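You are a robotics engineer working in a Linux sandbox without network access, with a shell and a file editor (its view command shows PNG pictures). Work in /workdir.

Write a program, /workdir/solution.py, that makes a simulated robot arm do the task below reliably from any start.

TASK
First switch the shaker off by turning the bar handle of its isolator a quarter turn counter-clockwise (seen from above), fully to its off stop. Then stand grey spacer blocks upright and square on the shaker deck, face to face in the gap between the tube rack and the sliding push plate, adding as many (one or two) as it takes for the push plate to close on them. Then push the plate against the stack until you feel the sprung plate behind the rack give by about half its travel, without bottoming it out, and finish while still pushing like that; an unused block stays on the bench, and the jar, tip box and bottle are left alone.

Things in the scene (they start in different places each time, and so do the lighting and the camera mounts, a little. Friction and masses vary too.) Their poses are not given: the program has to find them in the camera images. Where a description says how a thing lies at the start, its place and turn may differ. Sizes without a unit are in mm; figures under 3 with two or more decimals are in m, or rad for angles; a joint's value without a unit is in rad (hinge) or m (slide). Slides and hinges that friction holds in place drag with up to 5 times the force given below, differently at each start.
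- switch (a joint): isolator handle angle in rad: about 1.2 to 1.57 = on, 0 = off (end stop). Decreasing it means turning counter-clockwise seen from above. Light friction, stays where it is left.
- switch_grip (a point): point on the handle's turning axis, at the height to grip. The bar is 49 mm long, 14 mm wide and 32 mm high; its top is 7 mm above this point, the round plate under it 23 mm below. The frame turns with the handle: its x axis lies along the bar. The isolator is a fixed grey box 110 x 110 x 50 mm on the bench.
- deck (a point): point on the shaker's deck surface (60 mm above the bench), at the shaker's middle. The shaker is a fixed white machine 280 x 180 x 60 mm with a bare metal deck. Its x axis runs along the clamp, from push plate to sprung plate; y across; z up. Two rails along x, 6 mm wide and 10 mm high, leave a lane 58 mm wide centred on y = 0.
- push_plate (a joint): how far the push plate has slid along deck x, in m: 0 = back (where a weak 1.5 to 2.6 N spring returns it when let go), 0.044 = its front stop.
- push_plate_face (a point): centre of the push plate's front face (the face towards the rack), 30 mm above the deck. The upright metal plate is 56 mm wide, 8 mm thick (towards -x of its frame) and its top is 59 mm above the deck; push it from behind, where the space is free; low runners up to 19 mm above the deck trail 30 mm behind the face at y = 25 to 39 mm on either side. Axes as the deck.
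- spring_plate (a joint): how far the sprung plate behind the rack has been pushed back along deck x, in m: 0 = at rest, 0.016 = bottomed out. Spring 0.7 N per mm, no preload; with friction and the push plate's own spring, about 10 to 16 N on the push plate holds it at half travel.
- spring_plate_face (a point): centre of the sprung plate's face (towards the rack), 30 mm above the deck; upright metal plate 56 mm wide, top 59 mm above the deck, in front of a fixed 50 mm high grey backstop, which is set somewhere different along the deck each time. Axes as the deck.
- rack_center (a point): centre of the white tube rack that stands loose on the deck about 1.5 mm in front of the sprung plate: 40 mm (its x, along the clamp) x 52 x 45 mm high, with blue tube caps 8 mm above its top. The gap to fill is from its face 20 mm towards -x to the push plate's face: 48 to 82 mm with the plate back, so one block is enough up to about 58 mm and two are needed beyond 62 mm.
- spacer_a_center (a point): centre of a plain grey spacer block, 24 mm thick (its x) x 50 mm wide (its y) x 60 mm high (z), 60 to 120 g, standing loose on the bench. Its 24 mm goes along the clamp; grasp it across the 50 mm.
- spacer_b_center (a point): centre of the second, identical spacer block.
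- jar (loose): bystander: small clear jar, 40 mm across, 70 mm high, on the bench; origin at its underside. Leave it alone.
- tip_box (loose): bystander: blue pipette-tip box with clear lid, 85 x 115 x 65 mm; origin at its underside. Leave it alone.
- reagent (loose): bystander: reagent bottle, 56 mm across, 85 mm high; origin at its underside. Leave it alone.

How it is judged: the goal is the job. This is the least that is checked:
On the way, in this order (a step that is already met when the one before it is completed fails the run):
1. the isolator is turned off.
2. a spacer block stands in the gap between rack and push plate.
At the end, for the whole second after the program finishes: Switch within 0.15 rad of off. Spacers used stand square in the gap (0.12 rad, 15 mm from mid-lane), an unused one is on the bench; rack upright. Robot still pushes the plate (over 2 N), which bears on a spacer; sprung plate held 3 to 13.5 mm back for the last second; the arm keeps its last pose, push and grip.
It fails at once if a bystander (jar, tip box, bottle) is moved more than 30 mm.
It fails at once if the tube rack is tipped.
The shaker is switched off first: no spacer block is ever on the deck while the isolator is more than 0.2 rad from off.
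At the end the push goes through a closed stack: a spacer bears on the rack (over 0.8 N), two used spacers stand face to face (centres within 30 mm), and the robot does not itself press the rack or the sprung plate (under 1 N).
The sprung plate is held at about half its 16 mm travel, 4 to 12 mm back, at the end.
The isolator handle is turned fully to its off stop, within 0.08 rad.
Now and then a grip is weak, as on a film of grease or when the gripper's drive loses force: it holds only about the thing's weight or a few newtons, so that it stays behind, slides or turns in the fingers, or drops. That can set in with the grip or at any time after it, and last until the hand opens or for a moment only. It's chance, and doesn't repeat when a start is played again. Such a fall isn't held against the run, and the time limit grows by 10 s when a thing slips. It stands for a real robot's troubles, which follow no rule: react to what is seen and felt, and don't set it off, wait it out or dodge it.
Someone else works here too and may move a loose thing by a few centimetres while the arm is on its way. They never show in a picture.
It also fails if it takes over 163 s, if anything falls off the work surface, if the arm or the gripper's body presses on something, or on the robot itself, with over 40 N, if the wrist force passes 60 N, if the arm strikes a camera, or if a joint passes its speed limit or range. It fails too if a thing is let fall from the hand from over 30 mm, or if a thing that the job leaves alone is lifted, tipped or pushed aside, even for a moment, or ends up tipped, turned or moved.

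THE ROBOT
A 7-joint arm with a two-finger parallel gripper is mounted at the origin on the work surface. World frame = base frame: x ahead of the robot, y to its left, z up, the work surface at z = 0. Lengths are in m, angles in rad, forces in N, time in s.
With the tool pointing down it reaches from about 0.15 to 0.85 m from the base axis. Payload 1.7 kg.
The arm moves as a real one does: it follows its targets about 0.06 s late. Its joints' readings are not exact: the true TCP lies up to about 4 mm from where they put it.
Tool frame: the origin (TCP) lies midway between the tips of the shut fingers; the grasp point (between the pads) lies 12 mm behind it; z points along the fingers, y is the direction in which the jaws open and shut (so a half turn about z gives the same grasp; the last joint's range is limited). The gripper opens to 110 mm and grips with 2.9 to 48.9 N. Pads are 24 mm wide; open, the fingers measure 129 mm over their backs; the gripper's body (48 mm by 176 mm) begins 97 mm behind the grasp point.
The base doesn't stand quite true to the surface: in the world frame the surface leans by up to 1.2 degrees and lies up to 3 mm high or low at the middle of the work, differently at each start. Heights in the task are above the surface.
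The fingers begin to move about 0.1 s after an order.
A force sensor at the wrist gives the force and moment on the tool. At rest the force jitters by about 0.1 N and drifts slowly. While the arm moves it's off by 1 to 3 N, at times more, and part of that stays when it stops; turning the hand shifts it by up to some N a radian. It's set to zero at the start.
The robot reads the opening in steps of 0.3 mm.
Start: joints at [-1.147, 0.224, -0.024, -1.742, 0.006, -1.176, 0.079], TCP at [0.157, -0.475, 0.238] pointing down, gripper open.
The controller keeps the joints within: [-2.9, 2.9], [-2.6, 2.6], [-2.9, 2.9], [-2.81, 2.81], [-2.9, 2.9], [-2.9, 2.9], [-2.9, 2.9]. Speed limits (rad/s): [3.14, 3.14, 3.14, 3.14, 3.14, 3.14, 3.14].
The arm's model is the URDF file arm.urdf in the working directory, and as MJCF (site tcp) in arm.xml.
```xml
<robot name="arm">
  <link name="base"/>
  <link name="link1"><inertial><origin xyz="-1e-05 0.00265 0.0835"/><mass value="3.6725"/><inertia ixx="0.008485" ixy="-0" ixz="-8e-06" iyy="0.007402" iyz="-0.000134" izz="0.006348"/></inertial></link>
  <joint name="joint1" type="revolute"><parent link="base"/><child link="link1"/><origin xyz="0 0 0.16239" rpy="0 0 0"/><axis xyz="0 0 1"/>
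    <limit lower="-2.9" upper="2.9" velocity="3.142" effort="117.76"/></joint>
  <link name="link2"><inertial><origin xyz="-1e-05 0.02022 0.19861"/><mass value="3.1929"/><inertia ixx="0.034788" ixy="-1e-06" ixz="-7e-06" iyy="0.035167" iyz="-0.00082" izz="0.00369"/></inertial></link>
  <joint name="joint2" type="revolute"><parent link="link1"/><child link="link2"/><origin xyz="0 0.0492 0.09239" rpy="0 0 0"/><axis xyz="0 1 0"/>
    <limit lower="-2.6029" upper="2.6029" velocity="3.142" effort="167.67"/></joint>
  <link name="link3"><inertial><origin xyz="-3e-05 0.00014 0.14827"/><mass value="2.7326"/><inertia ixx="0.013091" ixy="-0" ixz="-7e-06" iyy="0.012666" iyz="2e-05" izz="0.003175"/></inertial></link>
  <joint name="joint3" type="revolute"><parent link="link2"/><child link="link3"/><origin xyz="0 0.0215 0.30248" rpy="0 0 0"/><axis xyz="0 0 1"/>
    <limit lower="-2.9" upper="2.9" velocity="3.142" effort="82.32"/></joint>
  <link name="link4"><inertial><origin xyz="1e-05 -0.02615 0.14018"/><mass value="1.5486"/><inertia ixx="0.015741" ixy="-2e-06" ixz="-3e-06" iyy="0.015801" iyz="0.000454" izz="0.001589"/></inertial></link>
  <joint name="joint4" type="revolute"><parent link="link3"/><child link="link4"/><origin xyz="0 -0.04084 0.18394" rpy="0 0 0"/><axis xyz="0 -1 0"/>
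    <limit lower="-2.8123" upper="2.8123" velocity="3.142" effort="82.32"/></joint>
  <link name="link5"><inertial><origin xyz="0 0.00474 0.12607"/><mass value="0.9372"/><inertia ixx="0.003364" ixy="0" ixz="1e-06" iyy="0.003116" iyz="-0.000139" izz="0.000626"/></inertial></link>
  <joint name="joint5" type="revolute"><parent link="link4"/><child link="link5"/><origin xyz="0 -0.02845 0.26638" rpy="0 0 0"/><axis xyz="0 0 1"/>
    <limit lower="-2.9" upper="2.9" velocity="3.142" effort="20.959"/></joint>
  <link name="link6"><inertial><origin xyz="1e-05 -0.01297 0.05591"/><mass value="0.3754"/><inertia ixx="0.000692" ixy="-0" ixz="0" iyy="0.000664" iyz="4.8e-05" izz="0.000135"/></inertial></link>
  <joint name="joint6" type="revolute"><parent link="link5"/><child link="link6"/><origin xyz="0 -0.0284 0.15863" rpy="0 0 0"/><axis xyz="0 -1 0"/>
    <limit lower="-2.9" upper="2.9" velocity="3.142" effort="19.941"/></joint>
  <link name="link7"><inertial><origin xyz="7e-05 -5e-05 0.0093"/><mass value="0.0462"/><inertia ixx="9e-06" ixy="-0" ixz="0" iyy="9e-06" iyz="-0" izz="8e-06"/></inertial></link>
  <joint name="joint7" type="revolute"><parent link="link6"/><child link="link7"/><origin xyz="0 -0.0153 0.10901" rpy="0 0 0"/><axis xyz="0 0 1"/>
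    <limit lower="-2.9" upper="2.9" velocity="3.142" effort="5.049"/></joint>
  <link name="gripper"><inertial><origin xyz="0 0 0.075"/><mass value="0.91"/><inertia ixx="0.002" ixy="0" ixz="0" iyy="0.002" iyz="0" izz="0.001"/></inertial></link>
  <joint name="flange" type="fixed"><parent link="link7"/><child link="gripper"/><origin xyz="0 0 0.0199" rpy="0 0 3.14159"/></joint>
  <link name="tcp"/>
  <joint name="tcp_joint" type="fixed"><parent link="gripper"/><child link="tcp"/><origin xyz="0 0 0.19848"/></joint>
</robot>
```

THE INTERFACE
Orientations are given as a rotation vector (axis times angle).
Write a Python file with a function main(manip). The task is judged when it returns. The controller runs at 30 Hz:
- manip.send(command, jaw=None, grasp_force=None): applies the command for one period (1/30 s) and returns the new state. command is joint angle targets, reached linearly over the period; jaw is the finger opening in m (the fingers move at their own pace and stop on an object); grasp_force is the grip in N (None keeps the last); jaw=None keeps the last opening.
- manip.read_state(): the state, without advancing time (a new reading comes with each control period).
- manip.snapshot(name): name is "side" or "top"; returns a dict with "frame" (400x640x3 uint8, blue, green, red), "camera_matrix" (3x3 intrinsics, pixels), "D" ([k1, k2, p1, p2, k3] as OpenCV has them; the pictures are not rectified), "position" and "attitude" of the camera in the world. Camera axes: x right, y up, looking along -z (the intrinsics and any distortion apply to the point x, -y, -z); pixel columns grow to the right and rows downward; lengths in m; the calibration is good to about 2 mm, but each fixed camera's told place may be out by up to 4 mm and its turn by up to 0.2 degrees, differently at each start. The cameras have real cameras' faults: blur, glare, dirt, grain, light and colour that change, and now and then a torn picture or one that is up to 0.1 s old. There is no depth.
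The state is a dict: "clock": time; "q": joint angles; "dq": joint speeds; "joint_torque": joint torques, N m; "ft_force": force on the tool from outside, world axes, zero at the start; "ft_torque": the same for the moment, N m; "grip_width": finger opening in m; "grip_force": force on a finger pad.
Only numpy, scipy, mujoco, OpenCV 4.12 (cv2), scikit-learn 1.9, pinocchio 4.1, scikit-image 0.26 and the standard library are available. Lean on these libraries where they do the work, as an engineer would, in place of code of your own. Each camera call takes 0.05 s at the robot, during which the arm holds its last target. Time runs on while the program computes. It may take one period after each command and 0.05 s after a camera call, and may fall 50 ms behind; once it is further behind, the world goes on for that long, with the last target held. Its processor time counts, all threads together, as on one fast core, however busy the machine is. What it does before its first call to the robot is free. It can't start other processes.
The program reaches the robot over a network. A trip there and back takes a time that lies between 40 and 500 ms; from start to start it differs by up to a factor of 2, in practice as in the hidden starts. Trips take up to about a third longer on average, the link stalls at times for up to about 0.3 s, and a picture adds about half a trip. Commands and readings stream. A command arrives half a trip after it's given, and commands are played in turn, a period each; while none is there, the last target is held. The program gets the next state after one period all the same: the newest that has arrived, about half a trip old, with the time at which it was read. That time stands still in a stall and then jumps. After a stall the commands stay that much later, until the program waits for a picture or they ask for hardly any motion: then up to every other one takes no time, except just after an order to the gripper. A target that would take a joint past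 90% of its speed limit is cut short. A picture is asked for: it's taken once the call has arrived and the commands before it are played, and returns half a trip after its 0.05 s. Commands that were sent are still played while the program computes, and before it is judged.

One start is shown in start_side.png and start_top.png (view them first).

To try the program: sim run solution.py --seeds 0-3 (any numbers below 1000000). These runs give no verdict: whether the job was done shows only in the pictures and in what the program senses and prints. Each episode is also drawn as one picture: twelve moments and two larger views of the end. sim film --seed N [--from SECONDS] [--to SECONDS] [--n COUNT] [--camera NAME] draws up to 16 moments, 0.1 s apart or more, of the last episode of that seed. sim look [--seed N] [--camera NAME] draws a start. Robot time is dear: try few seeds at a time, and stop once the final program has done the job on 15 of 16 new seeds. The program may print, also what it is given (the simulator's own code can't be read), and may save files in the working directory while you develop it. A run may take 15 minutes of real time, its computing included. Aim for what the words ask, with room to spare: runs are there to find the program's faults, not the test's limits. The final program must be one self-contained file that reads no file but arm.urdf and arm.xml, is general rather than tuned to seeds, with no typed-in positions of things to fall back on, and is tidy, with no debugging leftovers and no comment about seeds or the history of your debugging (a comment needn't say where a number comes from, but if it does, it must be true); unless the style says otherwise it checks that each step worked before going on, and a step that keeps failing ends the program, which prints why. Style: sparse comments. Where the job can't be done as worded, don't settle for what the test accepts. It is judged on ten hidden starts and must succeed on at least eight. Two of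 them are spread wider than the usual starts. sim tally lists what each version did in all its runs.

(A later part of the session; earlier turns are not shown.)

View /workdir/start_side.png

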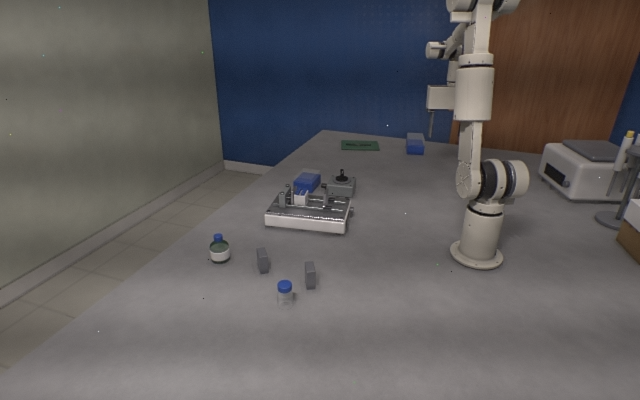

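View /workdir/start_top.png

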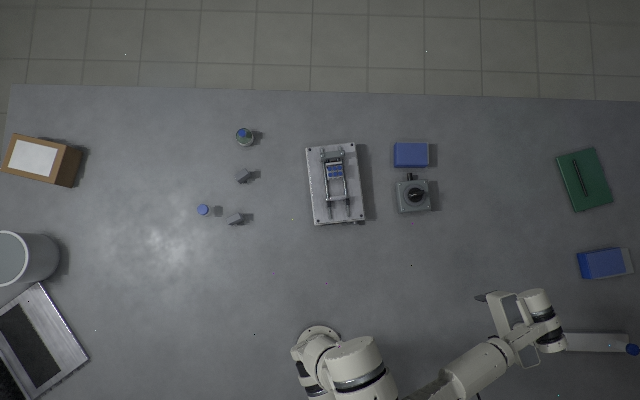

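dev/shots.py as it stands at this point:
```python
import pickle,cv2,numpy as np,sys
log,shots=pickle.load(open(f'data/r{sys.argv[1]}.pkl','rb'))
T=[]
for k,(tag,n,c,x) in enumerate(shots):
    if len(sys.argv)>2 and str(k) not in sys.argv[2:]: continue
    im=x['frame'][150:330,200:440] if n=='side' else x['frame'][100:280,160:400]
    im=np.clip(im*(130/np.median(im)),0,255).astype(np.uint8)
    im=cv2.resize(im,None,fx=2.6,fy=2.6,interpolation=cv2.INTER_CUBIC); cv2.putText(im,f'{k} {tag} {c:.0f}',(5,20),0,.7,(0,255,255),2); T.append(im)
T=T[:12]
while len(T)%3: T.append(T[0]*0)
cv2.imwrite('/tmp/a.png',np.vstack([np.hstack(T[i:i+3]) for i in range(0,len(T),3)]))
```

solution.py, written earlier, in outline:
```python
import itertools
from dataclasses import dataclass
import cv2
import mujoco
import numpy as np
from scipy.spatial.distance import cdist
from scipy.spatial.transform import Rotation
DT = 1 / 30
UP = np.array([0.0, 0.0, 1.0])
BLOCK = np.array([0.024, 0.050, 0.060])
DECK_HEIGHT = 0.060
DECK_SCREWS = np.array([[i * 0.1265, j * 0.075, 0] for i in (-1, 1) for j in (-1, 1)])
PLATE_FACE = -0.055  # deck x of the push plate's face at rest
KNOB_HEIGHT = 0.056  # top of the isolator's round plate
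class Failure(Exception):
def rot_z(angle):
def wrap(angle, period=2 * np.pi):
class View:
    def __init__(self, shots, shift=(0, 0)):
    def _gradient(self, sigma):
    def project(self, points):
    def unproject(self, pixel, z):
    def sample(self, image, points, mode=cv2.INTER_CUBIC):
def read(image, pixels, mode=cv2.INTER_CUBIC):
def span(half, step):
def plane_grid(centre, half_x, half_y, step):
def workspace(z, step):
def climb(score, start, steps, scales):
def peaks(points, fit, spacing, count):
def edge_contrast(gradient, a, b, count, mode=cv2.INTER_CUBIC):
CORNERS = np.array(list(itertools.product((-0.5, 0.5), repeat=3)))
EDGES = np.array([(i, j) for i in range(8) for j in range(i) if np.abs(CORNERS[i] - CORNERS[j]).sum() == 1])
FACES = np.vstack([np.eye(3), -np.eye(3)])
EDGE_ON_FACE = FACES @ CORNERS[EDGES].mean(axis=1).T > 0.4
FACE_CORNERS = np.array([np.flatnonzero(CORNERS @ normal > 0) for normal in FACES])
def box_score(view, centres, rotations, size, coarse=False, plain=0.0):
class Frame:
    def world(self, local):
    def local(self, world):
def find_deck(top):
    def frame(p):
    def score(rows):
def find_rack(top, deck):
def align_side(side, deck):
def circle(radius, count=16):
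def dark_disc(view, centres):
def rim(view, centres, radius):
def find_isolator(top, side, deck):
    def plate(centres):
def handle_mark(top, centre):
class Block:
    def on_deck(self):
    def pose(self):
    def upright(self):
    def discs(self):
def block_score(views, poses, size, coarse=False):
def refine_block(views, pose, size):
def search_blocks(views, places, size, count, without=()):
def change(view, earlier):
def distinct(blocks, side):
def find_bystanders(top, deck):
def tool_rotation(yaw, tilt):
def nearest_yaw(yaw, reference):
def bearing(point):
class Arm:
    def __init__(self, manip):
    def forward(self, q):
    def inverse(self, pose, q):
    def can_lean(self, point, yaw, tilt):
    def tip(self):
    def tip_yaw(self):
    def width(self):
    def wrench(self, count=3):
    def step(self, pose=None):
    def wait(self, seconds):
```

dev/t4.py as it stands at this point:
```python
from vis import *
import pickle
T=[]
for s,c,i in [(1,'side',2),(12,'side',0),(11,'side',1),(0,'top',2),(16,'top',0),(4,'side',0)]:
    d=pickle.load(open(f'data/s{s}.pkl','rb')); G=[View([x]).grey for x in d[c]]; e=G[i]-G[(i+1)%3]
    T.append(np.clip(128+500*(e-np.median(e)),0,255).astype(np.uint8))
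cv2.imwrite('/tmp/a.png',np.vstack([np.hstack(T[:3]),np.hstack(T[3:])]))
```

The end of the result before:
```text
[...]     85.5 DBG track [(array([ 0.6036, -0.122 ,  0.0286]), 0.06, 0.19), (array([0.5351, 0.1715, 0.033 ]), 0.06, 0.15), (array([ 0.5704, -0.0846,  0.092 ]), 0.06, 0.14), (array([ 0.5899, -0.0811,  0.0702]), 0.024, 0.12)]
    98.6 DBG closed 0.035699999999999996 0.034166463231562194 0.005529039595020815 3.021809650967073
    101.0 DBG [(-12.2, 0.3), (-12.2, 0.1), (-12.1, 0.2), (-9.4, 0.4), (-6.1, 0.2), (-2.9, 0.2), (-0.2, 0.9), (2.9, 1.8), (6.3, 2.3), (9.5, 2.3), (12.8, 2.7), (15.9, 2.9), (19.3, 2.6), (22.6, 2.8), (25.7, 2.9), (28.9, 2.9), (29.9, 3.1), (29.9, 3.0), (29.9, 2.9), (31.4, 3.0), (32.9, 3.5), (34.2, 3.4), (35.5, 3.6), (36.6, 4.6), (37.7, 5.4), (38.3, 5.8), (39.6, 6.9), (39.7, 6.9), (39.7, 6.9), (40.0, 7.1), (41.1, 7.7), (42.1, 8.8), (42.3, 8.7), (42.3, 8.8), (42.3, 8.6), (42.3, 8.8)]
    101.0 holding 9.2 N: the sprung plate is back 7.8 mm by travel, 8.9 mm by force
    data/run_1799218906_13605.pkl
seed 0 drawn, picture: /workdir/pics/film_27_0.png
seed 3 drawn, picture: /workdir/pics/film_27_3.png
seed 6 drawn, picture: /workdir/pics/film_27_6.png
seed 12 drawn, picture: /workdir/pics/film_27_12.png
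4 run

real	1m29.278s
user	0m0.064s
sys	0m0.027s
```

```bash
cd /workdir; cat > dev/peak.py <<'E'
import sys,pickle; sys.path.insert(0,'.')
from solution import *
log,shots=pickle.load(open(f'data/r{sys.argv[1]}.pkl','rb'))
class M:
    def read_state(s): return log[0][4]
a=Arm(M()); np.set_printoptions(suppress=True,linewidth=200,precision=2)
F=np.array([np.linalg.norm(l[4]['ft_force']) for l in log]); T=np.array([l[4]['clock'] for l in log])
tags={}
for l,f in zip(log,F): tags[l[0]]=max(tags.get(l[0],0),round(float(f),1))
print(tags)
if len(sys.argv)>2: idx=np.flatnonzero((T>float(sys.argv[2]))&(T<float(sys.argv[3])))[::3]
else: k=F.argmax(); idx=range(k-36,min(k+24,len(F)),3)
for i in idx:
    tag,q,j,g,st=log[i]; pc,Rc=a.forward(q); p,R=a.forward(st['q'])
    print(tag,'%.2f'%st['clock'],(pc*1e3).round(1),(p*1e3).round(1),'F',(st['ft_force']@Rc*[1,1,-1]).round(1),'T',(st['ft_torque']@Rc*[1,1,-1]).round(2),'w %.1f/%.0f g %.1f/%.0f'%(st['grip_width']*1e3,j*1e3,st['grip_force'],g))
E
python dev/peak.py 12; python dev/peak.py 6 31.5 34.5; python dev/peak.py 3 48 53; python dev/shots.py 12 4 5 6 7 8 9
```

View /tmp/a.png

```text
{'turn_handle': 62.7, 'look': 40.9, 'feel_clamp': 12.8, 'hover': 17.9, 'grasp': 2.4, 'release': 13.7, 'pick': 3.3, 'place': 4.3, 'land': 14.5, 'push': 10.8}
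turn_handle 9.25 [ 395.2 -436.1   70.8] [ 395.2 -436.2   71.3] F [-2.1  1.4  4.2] T [-0.65 -0.45 -0.12] w 13.9/0 g 30.0/30
turn_handle 9.36 [ 395.2 -436.2   70.8] [ 395.2 -436.2   71.3] F [-2.3  0.9  4.9] T [-0.61 -0.47 -0.11] w 13.9/0 g 30.0/30
turn_handle 9.45 [ 395.2 -436.2   70.8] [ 395.2 -436.3   71.3] F [-2.2  0.8  5.4] T [-0.58 -0.49 -0.12] w 13.9/0 g 30.0/30
turn_handle 9.55 [ 395.2 -436.2   70.8] [ 395.2 -436.3   71.3] F [-2.   1.1  5.7] T [-0.57 -0.48 -0.11] w 13.9/0 g 30.0/30
turn_handle 9.66 [ 395.2 -436.3   70.8] [ 395.2 -436.3   71.3] F [-1.9  0.5  5.8] T [-0.52 -0.46 -0.31] w 13.9/0 g 30.1/30
turn_handle 9.76 [ 395.2 -436.3   70.8] [ 395.3 -436.3   71.2] F [-2.1  0.9  5.8] T [-0.46 -0.46 -0.74] w 13.9/50 g 30.4/30
turn_handle 9.86 [ 395.2 -436.3   70.8] [ 395.3 -436.3   71.2] F [-2.2  0.8  6.3] T [-0.42 -0.45 -0.95] w 14.2/50 g 30.9/30
turn_handle 9.95 [ 395.2 -436.3   70.8] [ 395.3 -436.2   71.2] F [-1.8  0.5  6. ] T [-0.33 -0.35 -1.01] w 14.5/50 g 31.4/30
turn_handle 10.05 [ 395.2 -436.3   70.8] [ 395.4 -436.2   71.2] F [-1.7  1.   6. ] T [-0.31 -0.35 -1.1 ] w 14.7/50 g 32.0/30
turn_handle 10.16 [ 395.2 -436.3   70.8] [ 395.5 -436.2   71.2] F [-0.9  0.4  5.5] T [-0.32 -0.27 -1.07] w 15.0/50 g 32.5/30
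turn_handle 10.27 [ 395.2 -436.3   70.8] [ 395.5 -436.    71.2] F [-1.6 -1.3  6.6] T [ 0.36 -0.39  0.  ] w 16.3/50 g 3.5/30
turn_handle 10.34 [ 395.2 -436.3   70.8] [ 394.4 -432.2   71. ] F [ -1.5 -18.2  23.9] T [ 3.61 -0.32 -0.  ] w 24.9/50 g 12.0/30
turn_handle 10.46 [ 395.2 -436.3   70.8] [ 392.2 -424.    71.3] F [ -4.1 -42.4  46. ] T [ 8.14 -0.82 -0.07] w 42.6/50 g 22.8/30
look 10.56 [ 395.2 -436.3   71.5] [ 392.7 -423.9   71.6] F [ -4.9 -26.1  31.2] T [ 5.07 -1.03 -0.08] w 48.8/50 g 15.3/30
look 10.66 [ 395.2 -436.3   81.5] [ 395.  -427.9   71.4] F [ -3.3 -15.1  20. ] T [ 2.82 -0.65 -0.07] w 49.6/50 g 9.7/30
look 10.76 [ 395.2 -436.3   99.7] [ 395.1 -428.1   71.3] F [ -3.5 -18.1  23.3] T [ 3.38 -0.68 -0.06] w 49.8/50 g 11.4/30
look 10.86 [ 395.2 -436.3  121.6] [ 395.1 -428.1   71.3] F [ -3.5 -18.3  23.4] T [ 3.4  -0.68 -0.06] w 49.8/50 g 11.4/30
look 10.96 [ 395.2 -436.3  142.7] [ 395.  -428.1   71.3] F [ -3.7 -18.4  23.3] T [ 3.41 -0.69 -0.06] w 49.8/50 g 11.4/30
look 11.06 [ 395.2 -436.3  158.7] [ 395.8 -429.4   72.3] F [ 0.6  0.2 -0.5] T [ 0.01 -0.04 -0.01] w 49.8/50 g 0.0/30
look 11.16 [ 395.2 -436.3  165. ] [ 396.5 -432.1   82.6] F [ 0.8  1.  -2. ] T [ 0.02 -0.   -0.01] w 50.1/50 g 0.0/30
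{'turn_handle': 12.9, 'look': 5.2, 'feel_clamp': 12.6, 'hover': 19.7, 'grasp': 3.5, 'release': 13.0, 'pick': 3.8, 'place': 5.4, 'land': 13.7, 'seat': 13.4, 'push': 11.1}
grasp 31.53 [536.9 168.2  52. ] [537.1 168.3 101.1] F [-3.1 -1.  -0.1] T [ 0.02 -0.04 -0.06] w 78.0/78 g 0.0/20
grasp 31.62 [536.9 168.2  43.3] [536.9 168.2  94. ] F [-2.  -2.1  0.1] T [ 0.02 -0.03 -0.05] w 78.0/78 g 0.0/20
grasp 31.73 [536.9 168.2  35.9] [536.8 168.2  84.4] F [-1.  -1.7  0.3] T [ 0.02 -0.04 -0.05] w 78.0/78 g 0.0/20
grasp 31.83 [536.9 168.2  30.3] [536.7 168.2  74.7] F [-1.9 -0.7  0. ] T [ 0.02 -0.03 -0.06] w 78.0/78 g 0.0/20
grasp 31.93 [536.9 168.2  27. ] [536.7 168.1  64.8] F [-1.4 -2.3 -0.4] T [ 0.03 -0.03 -0.05] w 78.0/78 g 0.0/20
grasp 32.04 [536.9 168.2  26.3] [536.7 168.1  54.2] F [-0.4 -0.7  0.7] T [ 0.02 -0.03 -0.06] w 78.0/0 g 0.0/30
grasp 32.14 [536.9 168.2  26.3] [536.7 168.1  45.2] F [-0.8 -0.2  0.1] T [ 0.02 -0.03 -0.05] w 78.0/0 g 0.0/30
grasp 32.23 [536.9 168.2  26.3] [536.7 168.1  38. ] F [-1.5 -0.6 -0.1] T [ 0.02 -0.04 -0.05] w 78.0/0 g 0.0/30
grasp 32.33 [536.9 168.2  26.3] [536.7 168.1  31.7] F [-2.2 -0.8  1.2] T [ 0.01 -0.04 -0.06] w 78.0/0 g 0.0/30
grasp 32.43 [536.9 168.2  26.3] [536.7 168.1  27.6] F [-1.4 -1.2  0.3] T [ 0.01 -0.03 -0.05] w 78.0/0 g 0.0/30
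grasp 32.53 [536.9 168.2  26.3] [536.7 168.1  26. ] F [-1.3 -0.8 -0.1] T [ 0.02 -0.04 -0.05] w 78.0/0 g 0.0/30
grasp 32.63 [536.9 168.2  26.3] [536.7 168.2  26. ] F [-1.1 -0.8  0.3] T [ 0.01 -0.03 -0.06] w 74.5/0 g 0.0/30
grasp 32.73 [536.9 168.2  26.3] [536.7 168.2  26. ] F [-1.1 -0.9  0.1] T [ 0.02 -0.04 -0.06] w 60.6/0 g 0.0/30
grasp 32.82 [536.9 168.2  26.3] [536.8 168.1  26.1] F [-1.  -0.4  0.2] T [-0.02 -0.03 -0.05] w 49.8/0 g 29.9/30
grasp 32.94 [536.9 168.2  26.3] [536.8 168.2  26. ] F [-1.3 -0.7  0.8] T [ 0.05 -0.05 -0.05] w 49.8/0 g 29.9/30
place 33.04 [536.9 168.2  32.8] [536.8 168.2  26. ] F [-1.1 -0.7  0.1] T [ 0.02 -0.03 -0.06] w 50.1/0 g 2.3/30
place 33.13 [536.9 168.2  49.7] [536.8 168.2  26. ] F [-1.1 -0.8 -0.1] T [ 0.01 -0.03 -0.05] w 50.1/0 g 1.8/30
place 33.22 [536.9 168.2  73.4] [536.8 168.2  26. ] F [-1.  -0.7 -0. ] T [ 0.01 -0.03 -0.05] w 50.1/0 g 1.7/30
place 33.34 [536.9 168.2 100.2] [536.8 168.2  26. ] F [-1.1 -0.7  0.1] T [ 0.01 -0.03 -0.05] w 50.1/0 g 1.7/30
place 33.42 [536.9 168.2 126.3] [536.8 168.2  26. ] F [-1.2 -0.7  0. ] T [ 0.01 -0.03 -0.05] w 50.1/0 g 1.7/30
place 33.53 [536.9 168.2 148.2] [536.1 167.9  27.9] F [-0.7 -0.2 -1.5] T [-0.   -0.04 -0.05] w 50.1/0 g 1.7/30
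place 33.63 [536.9 168.2 162. ] [534.9 167.4  40.5] F [-0.9 -2.7 -1.6] T [ 0.08 -0.04 -0.05] w 50.1/0 g 1.8/30
place 33.73 [537.  167.8 165. ] [535.6 167.7  62.8] F [-0.8 -0.7 -1.6] T [ 0.05 -0.03 -0.06] w 49.8/0 g 1.7/30
look 33.83 [534.5 165.2 165.2] [536.1 167.9  89.7] F [-0.9  0.8  0.2] T [ 0.03 -0.05 -0.06] w 20.6/0 g 0.0/30
look 33.94 [521.2 157.9 166.3] [536.6 168.1 119.4] F [-0.4  0.5  1.4] T [ 0.02 -0.04 -0.06] w 2.1/0 g 0.0/30
look 34.03 [498.5 145.6 168.2] [537.  168.2 141.8] F [-1.3 -0.8  0.6] T [ 0.02 -0.04 -0.05] w 0.5/0 g 0.0/30
look 34.14 [468.8 129.5 170.6] [537.4 168.4 160.7] F [-1.3 -0.2  0.6] T [ 0.01 -0.04 -0.06] w 0.5/0 g 0.0/30
look 34.23 [434.  110.7 173.4] [537.7 168.5 166.7] F [-2.   0.3  0.9] T [ 0.02 -0.03 -0.05] w 0.5/0 g 0.0/30
look 34.33 [396.4  90.3 176.5] [537.  167.4 166.2] F [-1.7  1.1 -0.3] T [-0.02  0.03 -0.04] w 0.5/0 g 0.0/30
look 34.44 [358.1  69.5 179.6] [526.6 161.7 164.7] F [ 0.6  0.7 -1.2] T [-0.01  0.04 -0.05] w 0.5/0 g 0.0/30
{'turn_handle': 9.9, 'look': 11.9, 'feel_clamp': 12.9, 'hover': 21.1, 'grasp': 2.8, 'release': 14.8, 'pick': 3.6, 'place': 4.4, 'land': 13.3, 'push': 12.2}
land 48.04 [513.1 -28.6 125.7] [513.1 -28.5 129.9] F [-0.3  0.1 -1.1] T [0.   0.01 0.  ] w 50.1/0 g 7.0/7
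land 48.12 [513.1 -28.6 124.7] [513.1 -28.5 129.9] F [-0.2  0.  -1.1] T [ 0.01 -0.   -0.  ] w 50.1/0 g 7.0/7
land 48.23 [513.1 -28.6 123.7] [513.3 -28.5 129.8] F [ 0.   0.1 -1. ] T [0.01 0.   0.  ] w 50.1/0 g 7.0/7
land 48.34 [513.1 -28.6 122.7] [513.2 -28.5 128.6] F [-0.3 -0.5 -1. ] T [-0.    0.   -0.01] w 50.1/0 g 7.0/7
land 48.44 [513.1 -28.6 121.7] [513.1 -28.5 127.5] F [-0.2 -0.3 -1.2] T [ 0.01  0.   -0.  ] w 50.1/0 g 7.0/7
land 48.54 [513.1 -28.6 120.7] [513.1 -28.5 126.4] F [-0.2 -0.5 -1.3] T [0.01 0.   0.01] w 50.1/0 g 7.0/7
land 48.64 [513.1 -28.6 119.7] [513.1 -28.5 125.4] F [-0.6  0.1 -1.2] T [ 0.01 -0.   -0.01] w 50.1/0 g 7.0/7
land 48.74 [513.1 -28.6 118.7] [513.1 -28.5 124.4] F [-0.6 -0.  -1. ] T [ 0. -0. -0.] w 50.1/0 g 7.0/7
land 48.83 [513.1 -28.6 117.7] [513.1 -28.5 123.6] F [-0.  -0.2 -1.1] T [ 0.02  0.   -0.  ] w 50.1/0 g 7.0/7
land 48.94 [513.1 -28.6 116.7] [513.1 -28.5 122.4] F [-0.3 -0.1 -1.2] T [-0.  0.  0.] w 50.1/0 g 7.0/7
land 49.02 [513.1 -28.6 115.7] [513.1 -28.5 121.6] F [-0.2  0.1 -1.5] T [ 0.  0. -0.] w 50.1/0 g 7.0/7
land 49.13 [513.1 -28.6 114.7] [513.1 -28.5 120.5] F [-0.3  0.3 -1.2] T [-0. -0. -0.] w 50.1/0 g 7.0/7
land 49.23 [513.1 -28.6 113.7] [513.1 -28.5 119.5] F [-0.   0.3 -1. ] T [0.01 0.   0.01] w 50.1/0 g 7.0/7
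land 49.32 [513.1 -28.6 112.7] [513.1 -28.5 118.7] F [-0.3  0.1 -0.7] T [0.01 0.   0.  ] w 50.1/0 g 7.0/7
land 49.44 [513.1 -28.6 111.7] [513.1 -28.5 117.4] F [-0.4 -0.2 -0.6] T [ 0. -0.  0.] w 50.1/0 g 7.0/7
land 49.52 [513.1 -28.6 110.7] [513.1 -28.5 116.6] F [-0.5 -0.3 -1. ] T [ 0.   -0.   -0.01] w 50.1/0 g 7.0/7
land 49.64 [513.1 -28.6 109.7] [513.1 -28.5 115.4] F [-0.2  0.1 -0.9] T [ 0.01  0.01 -0.  ] w 50.1/0 g 7.0/7
land 49.73 [513.1 -28.6 108.7] [513.1 -28.5 114.5] F [-0.2  0.4 -1. ] T [0.01 0.   0.  ] w 50.1/0 g 7.0/7
land 49.84 [513.1 -28.6 107.7] [513.1 -28.5 113.4] F [-0.   0.2 -1.2] T [0.   0.01 0.01] w 50.1/0 g 7.0/7
land 49.92 [513.1 -28.6 106.7] [513.1 -28.5 112.6] F [-0.4  0.3 -1.2] T [0.   0.01 0.  ] w 50.1/0 g 7.0/7
land 50.04 [513.1 -28.6 105.7] [513.1 -28.5 111.4] F [-0.8 -0.  -1.3] T [-0.  0.  0.] w 50.1/0 g 7.0/7
land 50.12 [513.1 -28.6 104.7] [513.1 -28.5 110.7] F [-0.7  0.  -1.2] T [-0.01  0.01 -0.01] w 50.1/0 g 7.0/7
land 50.24 [513.1 -28.6 103.7] [513.1 -28.5 109.4] F [-0.6  0.  -0.8] T [0.01 0.01 0.  ] w 50.1/0 g 7.0/7
land 50.33 [513.1 -28.6 102.7] [513.1 -28.5 108.5] F [-0.5 -0.1 -1.5] T [0. 0. 0.] w 50.1/0 g 7.0/7
land 50.44 [513.1 -28.6 101.7] [513.1 -28.5 107.4] F [-0.4  0.  -0.8] T [-0.  0.  0.] w 50.1/0 g 7.0/7
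land 50.53 [513.1 -28.6 100.7] [513.1 -28.5 106.5] F [-0.4  0.1 -1.1] T [ 0.01  0.01 -0.01] w 50.1/0 g 7.0/7
land 50.64 [513.1 -28.6  99.7] [513.1 -28.5 105.4] F [-0.  -0.2 -1.2] T [ 0.    0.01 -0.  ] w 50.1/0 g 7.0/7
land 50.74 [513.1 -28.6  98.7] [513.1 -28.5 104.4] F [-0.4 -0.  -1.2] T [ 0.01  0.   -0.01] w 50.1/0 g 7.0/7
land 50.84 [513.1 -28.6  97.7] [513.1 -28.5 103.4] F [-0.2 -0.  -1. ] T [ 0. -0.  0.] w 50.1/0 g 7.0/7
land 50.94 [513.1 -28.6  96.7] [513.1 -28.5 102.4] F [-0.3 -0.3 -0.9] T [ 0.  0. -0.] w 50.1/0 g 7.0/7
land 51.04 [513.1 -28.6  95.7] [513.1 -28.5 101.4] F [-0.3  0.1 -1.1] T [ 0.01 -0.    0.01] w 50.1/0 g 7.0/7
land 51.14 [513.1 -28.6  94.7] [513.1 -28.5 100.4] F [-0.5 -0.2 -0.7] T [0.   0.01 0.  ] w 50.1/0 g 7.0/7
land 51.24 [513.1 -28.6  93.7] [513.1 -28.6  99.4] F [-0.5 -0.1 -1.2] T [ 0.  0. -0.] w 50.1/0 g 7.0/7
land 51.32 [513.1 -28.6  92.7] [513.1 -28.7  98.7] F [-0.3 -0.  -1.2] T [-0.    0.    0.01] w 50.1/0 g 7.0/7
land 51.44 [513.1 -28.6  91.7] [513.1 -28.7  97.4] F [ 0.1 -0.2 -1.2] T [ 0.01 -0.01  0.01] w 50.1/0 g 7.0/7
land 51.53 [513.1 -28.6  90.7] [513.1 -28.7  96.5] F [-0.3 -0.2 -1.4] T [ 0.01 -0.01 -0.  ] w 50.1/0 g 7.0/7
land 51.64 [513.1 -28.6  89.7] [513.1 -28.7  95.4] F [-0.6 -0.2 -1.6] T [ 0.    0.   -0.01] w 50.1/0 g 7.0/7
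land 51.74 [513.1 -28.6  88.7] [513.1 -28.7  94.4] F [-0.4  0.  -0.9] T [0.02 0.   0.01] w 50.1/0 g 7.0/7
land 51.83 [513.1 -28.6  87.7] [513.1 -28.7  93.5] F [ 0.1 -0.2 -0.8] T [ 0.01  0.01 -0.  ] w 50.1/0 g 7.0/7
land 51.94 [513.1 -28.6  86.7] [513.1 -28.7  92.4] F [-0.1  0.3 -0.9] T [ 0.01  0.01 -0.  ] w 50.1/0 g 7.0/7
land 52.04 [513.1 -28.6  85.7] [513.1 -28.7  91.4] F [-0.2 -0.1 -1. ] T [ 0.01 -0.    0.  ] w 50.1/0 g 7.0/7
land 52.12 [513.1 -28.6  84.7] [513.1 -28.7  90.6] F [-0.5 -0.2 -1.3] T [0.01 0.   0.  ] w 50.1/0 g 7.0/7
land 52.24 [513.1 -28.6  83.7] [513.1 -28.7  89.4] F [-0.1 -0.  -0.8] T [-0. -0.  0.] w 50.1/0 g 7.0/7
land 52.34 [513.1 -28.6  82.7] [513.1 -28.7  88.4] F [-0.4 -0.1 -1.1] T [ 0.02 -0.    0.01] w 50.1/0 g 7.0/7
land 52.43 [513.1 -28.6  81.7] [513.1 -28.7  87.5] F [-0.8 -0.1 -1.1] T [-0. -0. -0.] w 50.1/0 g 7.0/7
land 52.54 [513.1 -28.6  80.7] [513.1 -28.7  86.4] F [-0.2 -0.7 -0.9] T [0.01 0.   0.01] w 50.1/0 g 6.9/7
land 52.64 [513.1 -28.6  80.6] [513.4 -28.7  86.1] F [-1.5 -1.2  4.8] T [ 0.1  -0.25 -0.02] w 50.1/0 g 6.9/7
land 52.74 [513.1 -28.6  85.6] [513.7 -28.7  85.6] F [-2.7 -1.2 11.6] T [ 0.35 -0.47 -0.  ] w 50.1/0 g 7.0/7
release 52.84 [513.1 -28.6  86.2] [513.9 -28.7  85.3] F [-3.5 -0.2 13.9] T [ 0.17 -0.71  0.  ] w 50.1/70 g 7.0/20
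release 52.93 [513.1 -28.6  86.2] [514.1 -28.7  84.7] F [-3.2 -0.3 14.1] T [ 0.17 -0.63  0.01] w 50.1/70 g 7.0/20
```

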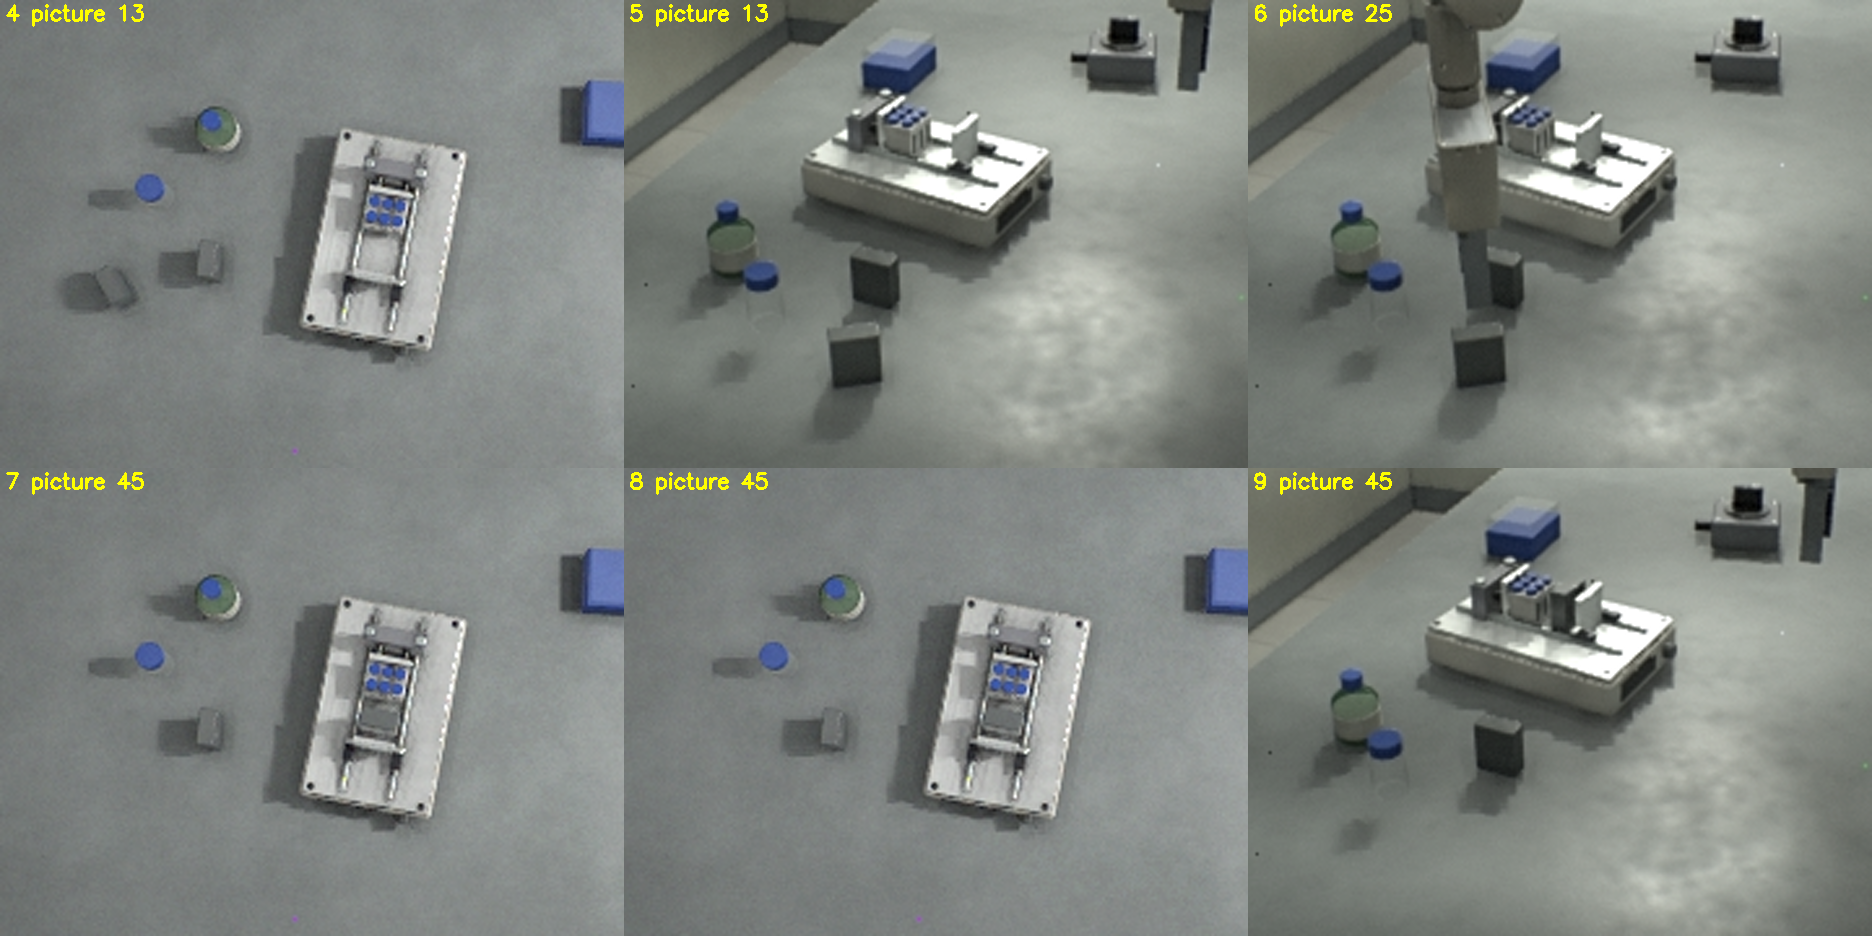

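```bash
cd /workdir; cat > dev/t7.py <<'E'
import sys; sys.path.insert(0,'.')
from solution import *
import pickle,time
np.set_printoptions(precision=2,suppress=True,legacy='1.25',linewidth=200)
A=[];T=[]
for s in range(20):
    d=pickle.load(open(f'data/s{s}.pkl','rb')); top=View(d['top'][:2]); deck=find_deck(top)
    sh=np.array([align_side(View([x]),deck) for x in d['side']]); side=View(d['side'],np.median(sh,0))
    iso,mark=find_isolator(top,side,deck); print(s,sh.tolist() if np.ptp(sh,axis=0).max()>.45 else '')
    # vertical billboard through the knob, facing the side camera
    e=side.position-iso.origin; u=np.cross(UP,e); u/=np.linalg.norm(u)
    X,Z=np.meshgrid(span(.06,.0005),-span(.05,.0005)); a=np.exp(side.sample(side.grey,iso.origin+X[...,None]*u+(Z[...,None]+.01)*UP)); a=(a/np.percentile(a,95)*220).clip(0,255).astype(np.uint8)
    a=cv2.cvtColor(a,cv2.COLOR_GRAY2BGR); cv2.line(a,(0,120),(240,120),(0,0,255)); cv2.line(a,(0,60),(240,60),(0,255,0)); A.append(a)
    T.append([(box_score(side,iso.origin+(h-.016)*UP,rot_z(mark),[.049,.014,.032])[0]) for h in np.arange(.026,.046,.002)])
print(np.mean(T,0)); print(.026+.002*np.argmax(T,1))
cv2.imwrite('/tmp/a.png',np.vstack([np.hstack(A[i:i+5]) for i in range(0,20,5)]))
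E
python dev/t7.py | sed 's/\(\.[0-9]\)[0-9]\{5,\}/\1/g'; for s in 12 3 6 0; do python dev/peak.py $s 5.5 7.4 | cut -c1-110 | awk 'NR%3==0'; done
```

View /tmp/a.png

```text
0 
1 
2 
3 [[0.6, 0.2], [0.6, 0.2], [-0.4, 0.0]]
4 [[-0.6, 0.2], [-1.6, 1.0], [-0.4, 0.6]]
5 
6 
7 
8 
9 
10 
11 
12 [[0.6, 3.4], [-0.6, -1.0], [-0.6, -0.8]]
13 
14 
15 
16 
17 [[-1.3, -2.5], [0.0, -2.2], [0.2, -2.0]]
18 
19 
[0.4  0.43 0.46 0.49 0.51 0.51 0.49 0.45 0.4  0.34]
[0.04 0.04 0.04 0.03 0.03 0.04 0.04 0.04 0.03 0.04 0.04 0.04 0.04 0.04 0.03 0.04 0.04 0.04 0.03 0.04]
turn_handle 5.62 [ 397.8 -432.6   70.8] [ 397.5 -432.6   70.4] F [-0.3  0.1 -0.1] T [0.01 0.02 0.  ] w 60.0/0 
turn_handle 5.92 [ 397.8 -432.6   70.8] [ 399.3 -432.5   71.3] F [-0.2 -1.5  1.9] T [0.31 0.02 0.02] w 32.2/0 
turn_handle 6.22 [ 397.6 -432.8   70.8] [ 396.7 -433.5   71.3] F [0.1 3.1 0.3] T [-0.41  0.03  0.1 ] w 13.9/0 
turn_handle 6.53 [ 396.9 -433.3   70.8] [ 396.7 -433.5   71.3] F [0.  3.  0.4] T [-0.41  0.02  0.1 ] w 13.9/0 
turn_handle 6.83 [ 396.8 -433.5   70.8] [ 396.7 -433.5   71.3] F [-1.3  1.3  2.2] T [-0.07 -0.19  0.1 ] w 13.9
turn_handle 7.13 [ 396.6 -433.6   70.8] [ 396.4 -433.7   71.2] F [-4.8  2.1  5.1] T [-0.23 -0.74 -0.12] w 13.9
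turn_handle 5.62 [ 478.7 -431.7   69.8] [ 478.5 -431.4   77.5] F [-0.  -0.2 -0.4] T [-0. -0. -0.] w 60.0/60 g 
turn_handle 5.92 [ 478.7 -431.7   69.8] [ 478.6 -431.4   69. ] F [-0.2  0.2 -0.3] T [ 0.   -0.01 -0.01] w 60.0
turn_handle 6.20 [ 478.7 -431.7   69.8] [ 478.5 -431.6   69.3] F [-0.   0.1 -0.1] T [0. 0. 0.] w 60.0/0 g 0.0/
turn_handle 6.52 [ 478.7 -431.7   69.8] [ 478.5 -431.7   69.6] F [-0.1  0.2 -0.1] T [-0.   -0.01 -0.01] w 53.6
turn_handle 6.82 [ 478.7 -431.7   69.8] [ 478.7 -431.4   69.7] F [-2.  -1.9  0.2] T [ 0.63 -0.54 -0.11] w 14.2
turn_handle 7.12 [ 478.7 -431.5   69.8] [ 478.7 -431.4   69.6] F [-2.1 -1.6  0.3] T [ 0.57 -0.46 -0.11] w 14.2
turn_handle 5.62 [ 508.3 -330.5   67.7] [ 507.9 -330.3   88.4] F [-0.8 -0.5  0.9] T [ 0. -0. -0.] w 60.0/60 g 
turn_handle 5.92 [ 508.3 -330.5   67.7] [ 507.9 -330.4   67.1] F [-0.1 -0.  -0.2] T [ 0.   -0.01 -0.01] w 60.0
turn_handle 6.22 [ 508.3 -330.5   67.7] [ 508.  -330.4   67.1] F [-0. -0.  0.] T [ 0.01  0.   -0.01] w 60.0/0 
turn_handle 6.52 [ 508.3 -330.5   67.7] [ 508.1 -330.5   67.6] F [-0.   0.  -0.1] T [-0.   -0.   -0.01] w 59.5
turn_handle 6.81 [ 508.3 -330.5   67.7] [ 507.2 -331.6   68.6] F [ 0.  -2.7  2.4] T [ 1.15 -0.03  0.09] w 17.4
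turn_handle 7.12 [ 508.4 -330.8   67.7] [ 508.6 -331.2   68.6] F [ 1.2 -0.8  0.7] T [-0.04  0.2   0.07] w 13.9
turn_handle 5.62 [ 467.1 -297.8   66. ] [ 466.6 -297.8   66.2] F [ 0.1 -0.5 -0.4] T [ 0.03 -0.    0.01] w 60.0
turn_handle 5.92 [ 467.1 -297.8   66. ] [ 466.7 -297.9   65.4] F [ 0.  -1.1 -0. ] T [ 0.03 -0.01  0.  ] w 60.0
turn_handle 6.22 [ 467.1 -297.8   66. ] [ 466.8 -298.    65.8] F [ 0.1 -1.  -0.2] T [0.04 0.01 0.01] w 58.2/0 
turn_handle 6.53 [ 467.1 -297.8   66. ] [ 464.1 -296.8   66.1] F [ 2.9 12.2 12.9] T [-1.29  0.21 -0.07] w 13.9
turn_handle 6.82 [ 465.4 -297.3   66. ] [ 464.1 -296.8   66.2] F [0.3 7.4 6.8] T [-1.69 -0.01 -0.06] w 13.9/0 
turn_handle 7.12 [ 464.4 -296.9   66. ] [ 464.1 -296.8   66.2] F [-0.6  6.8  5.8] T [-1.52 -0.22 -0.06] w 13.9
```

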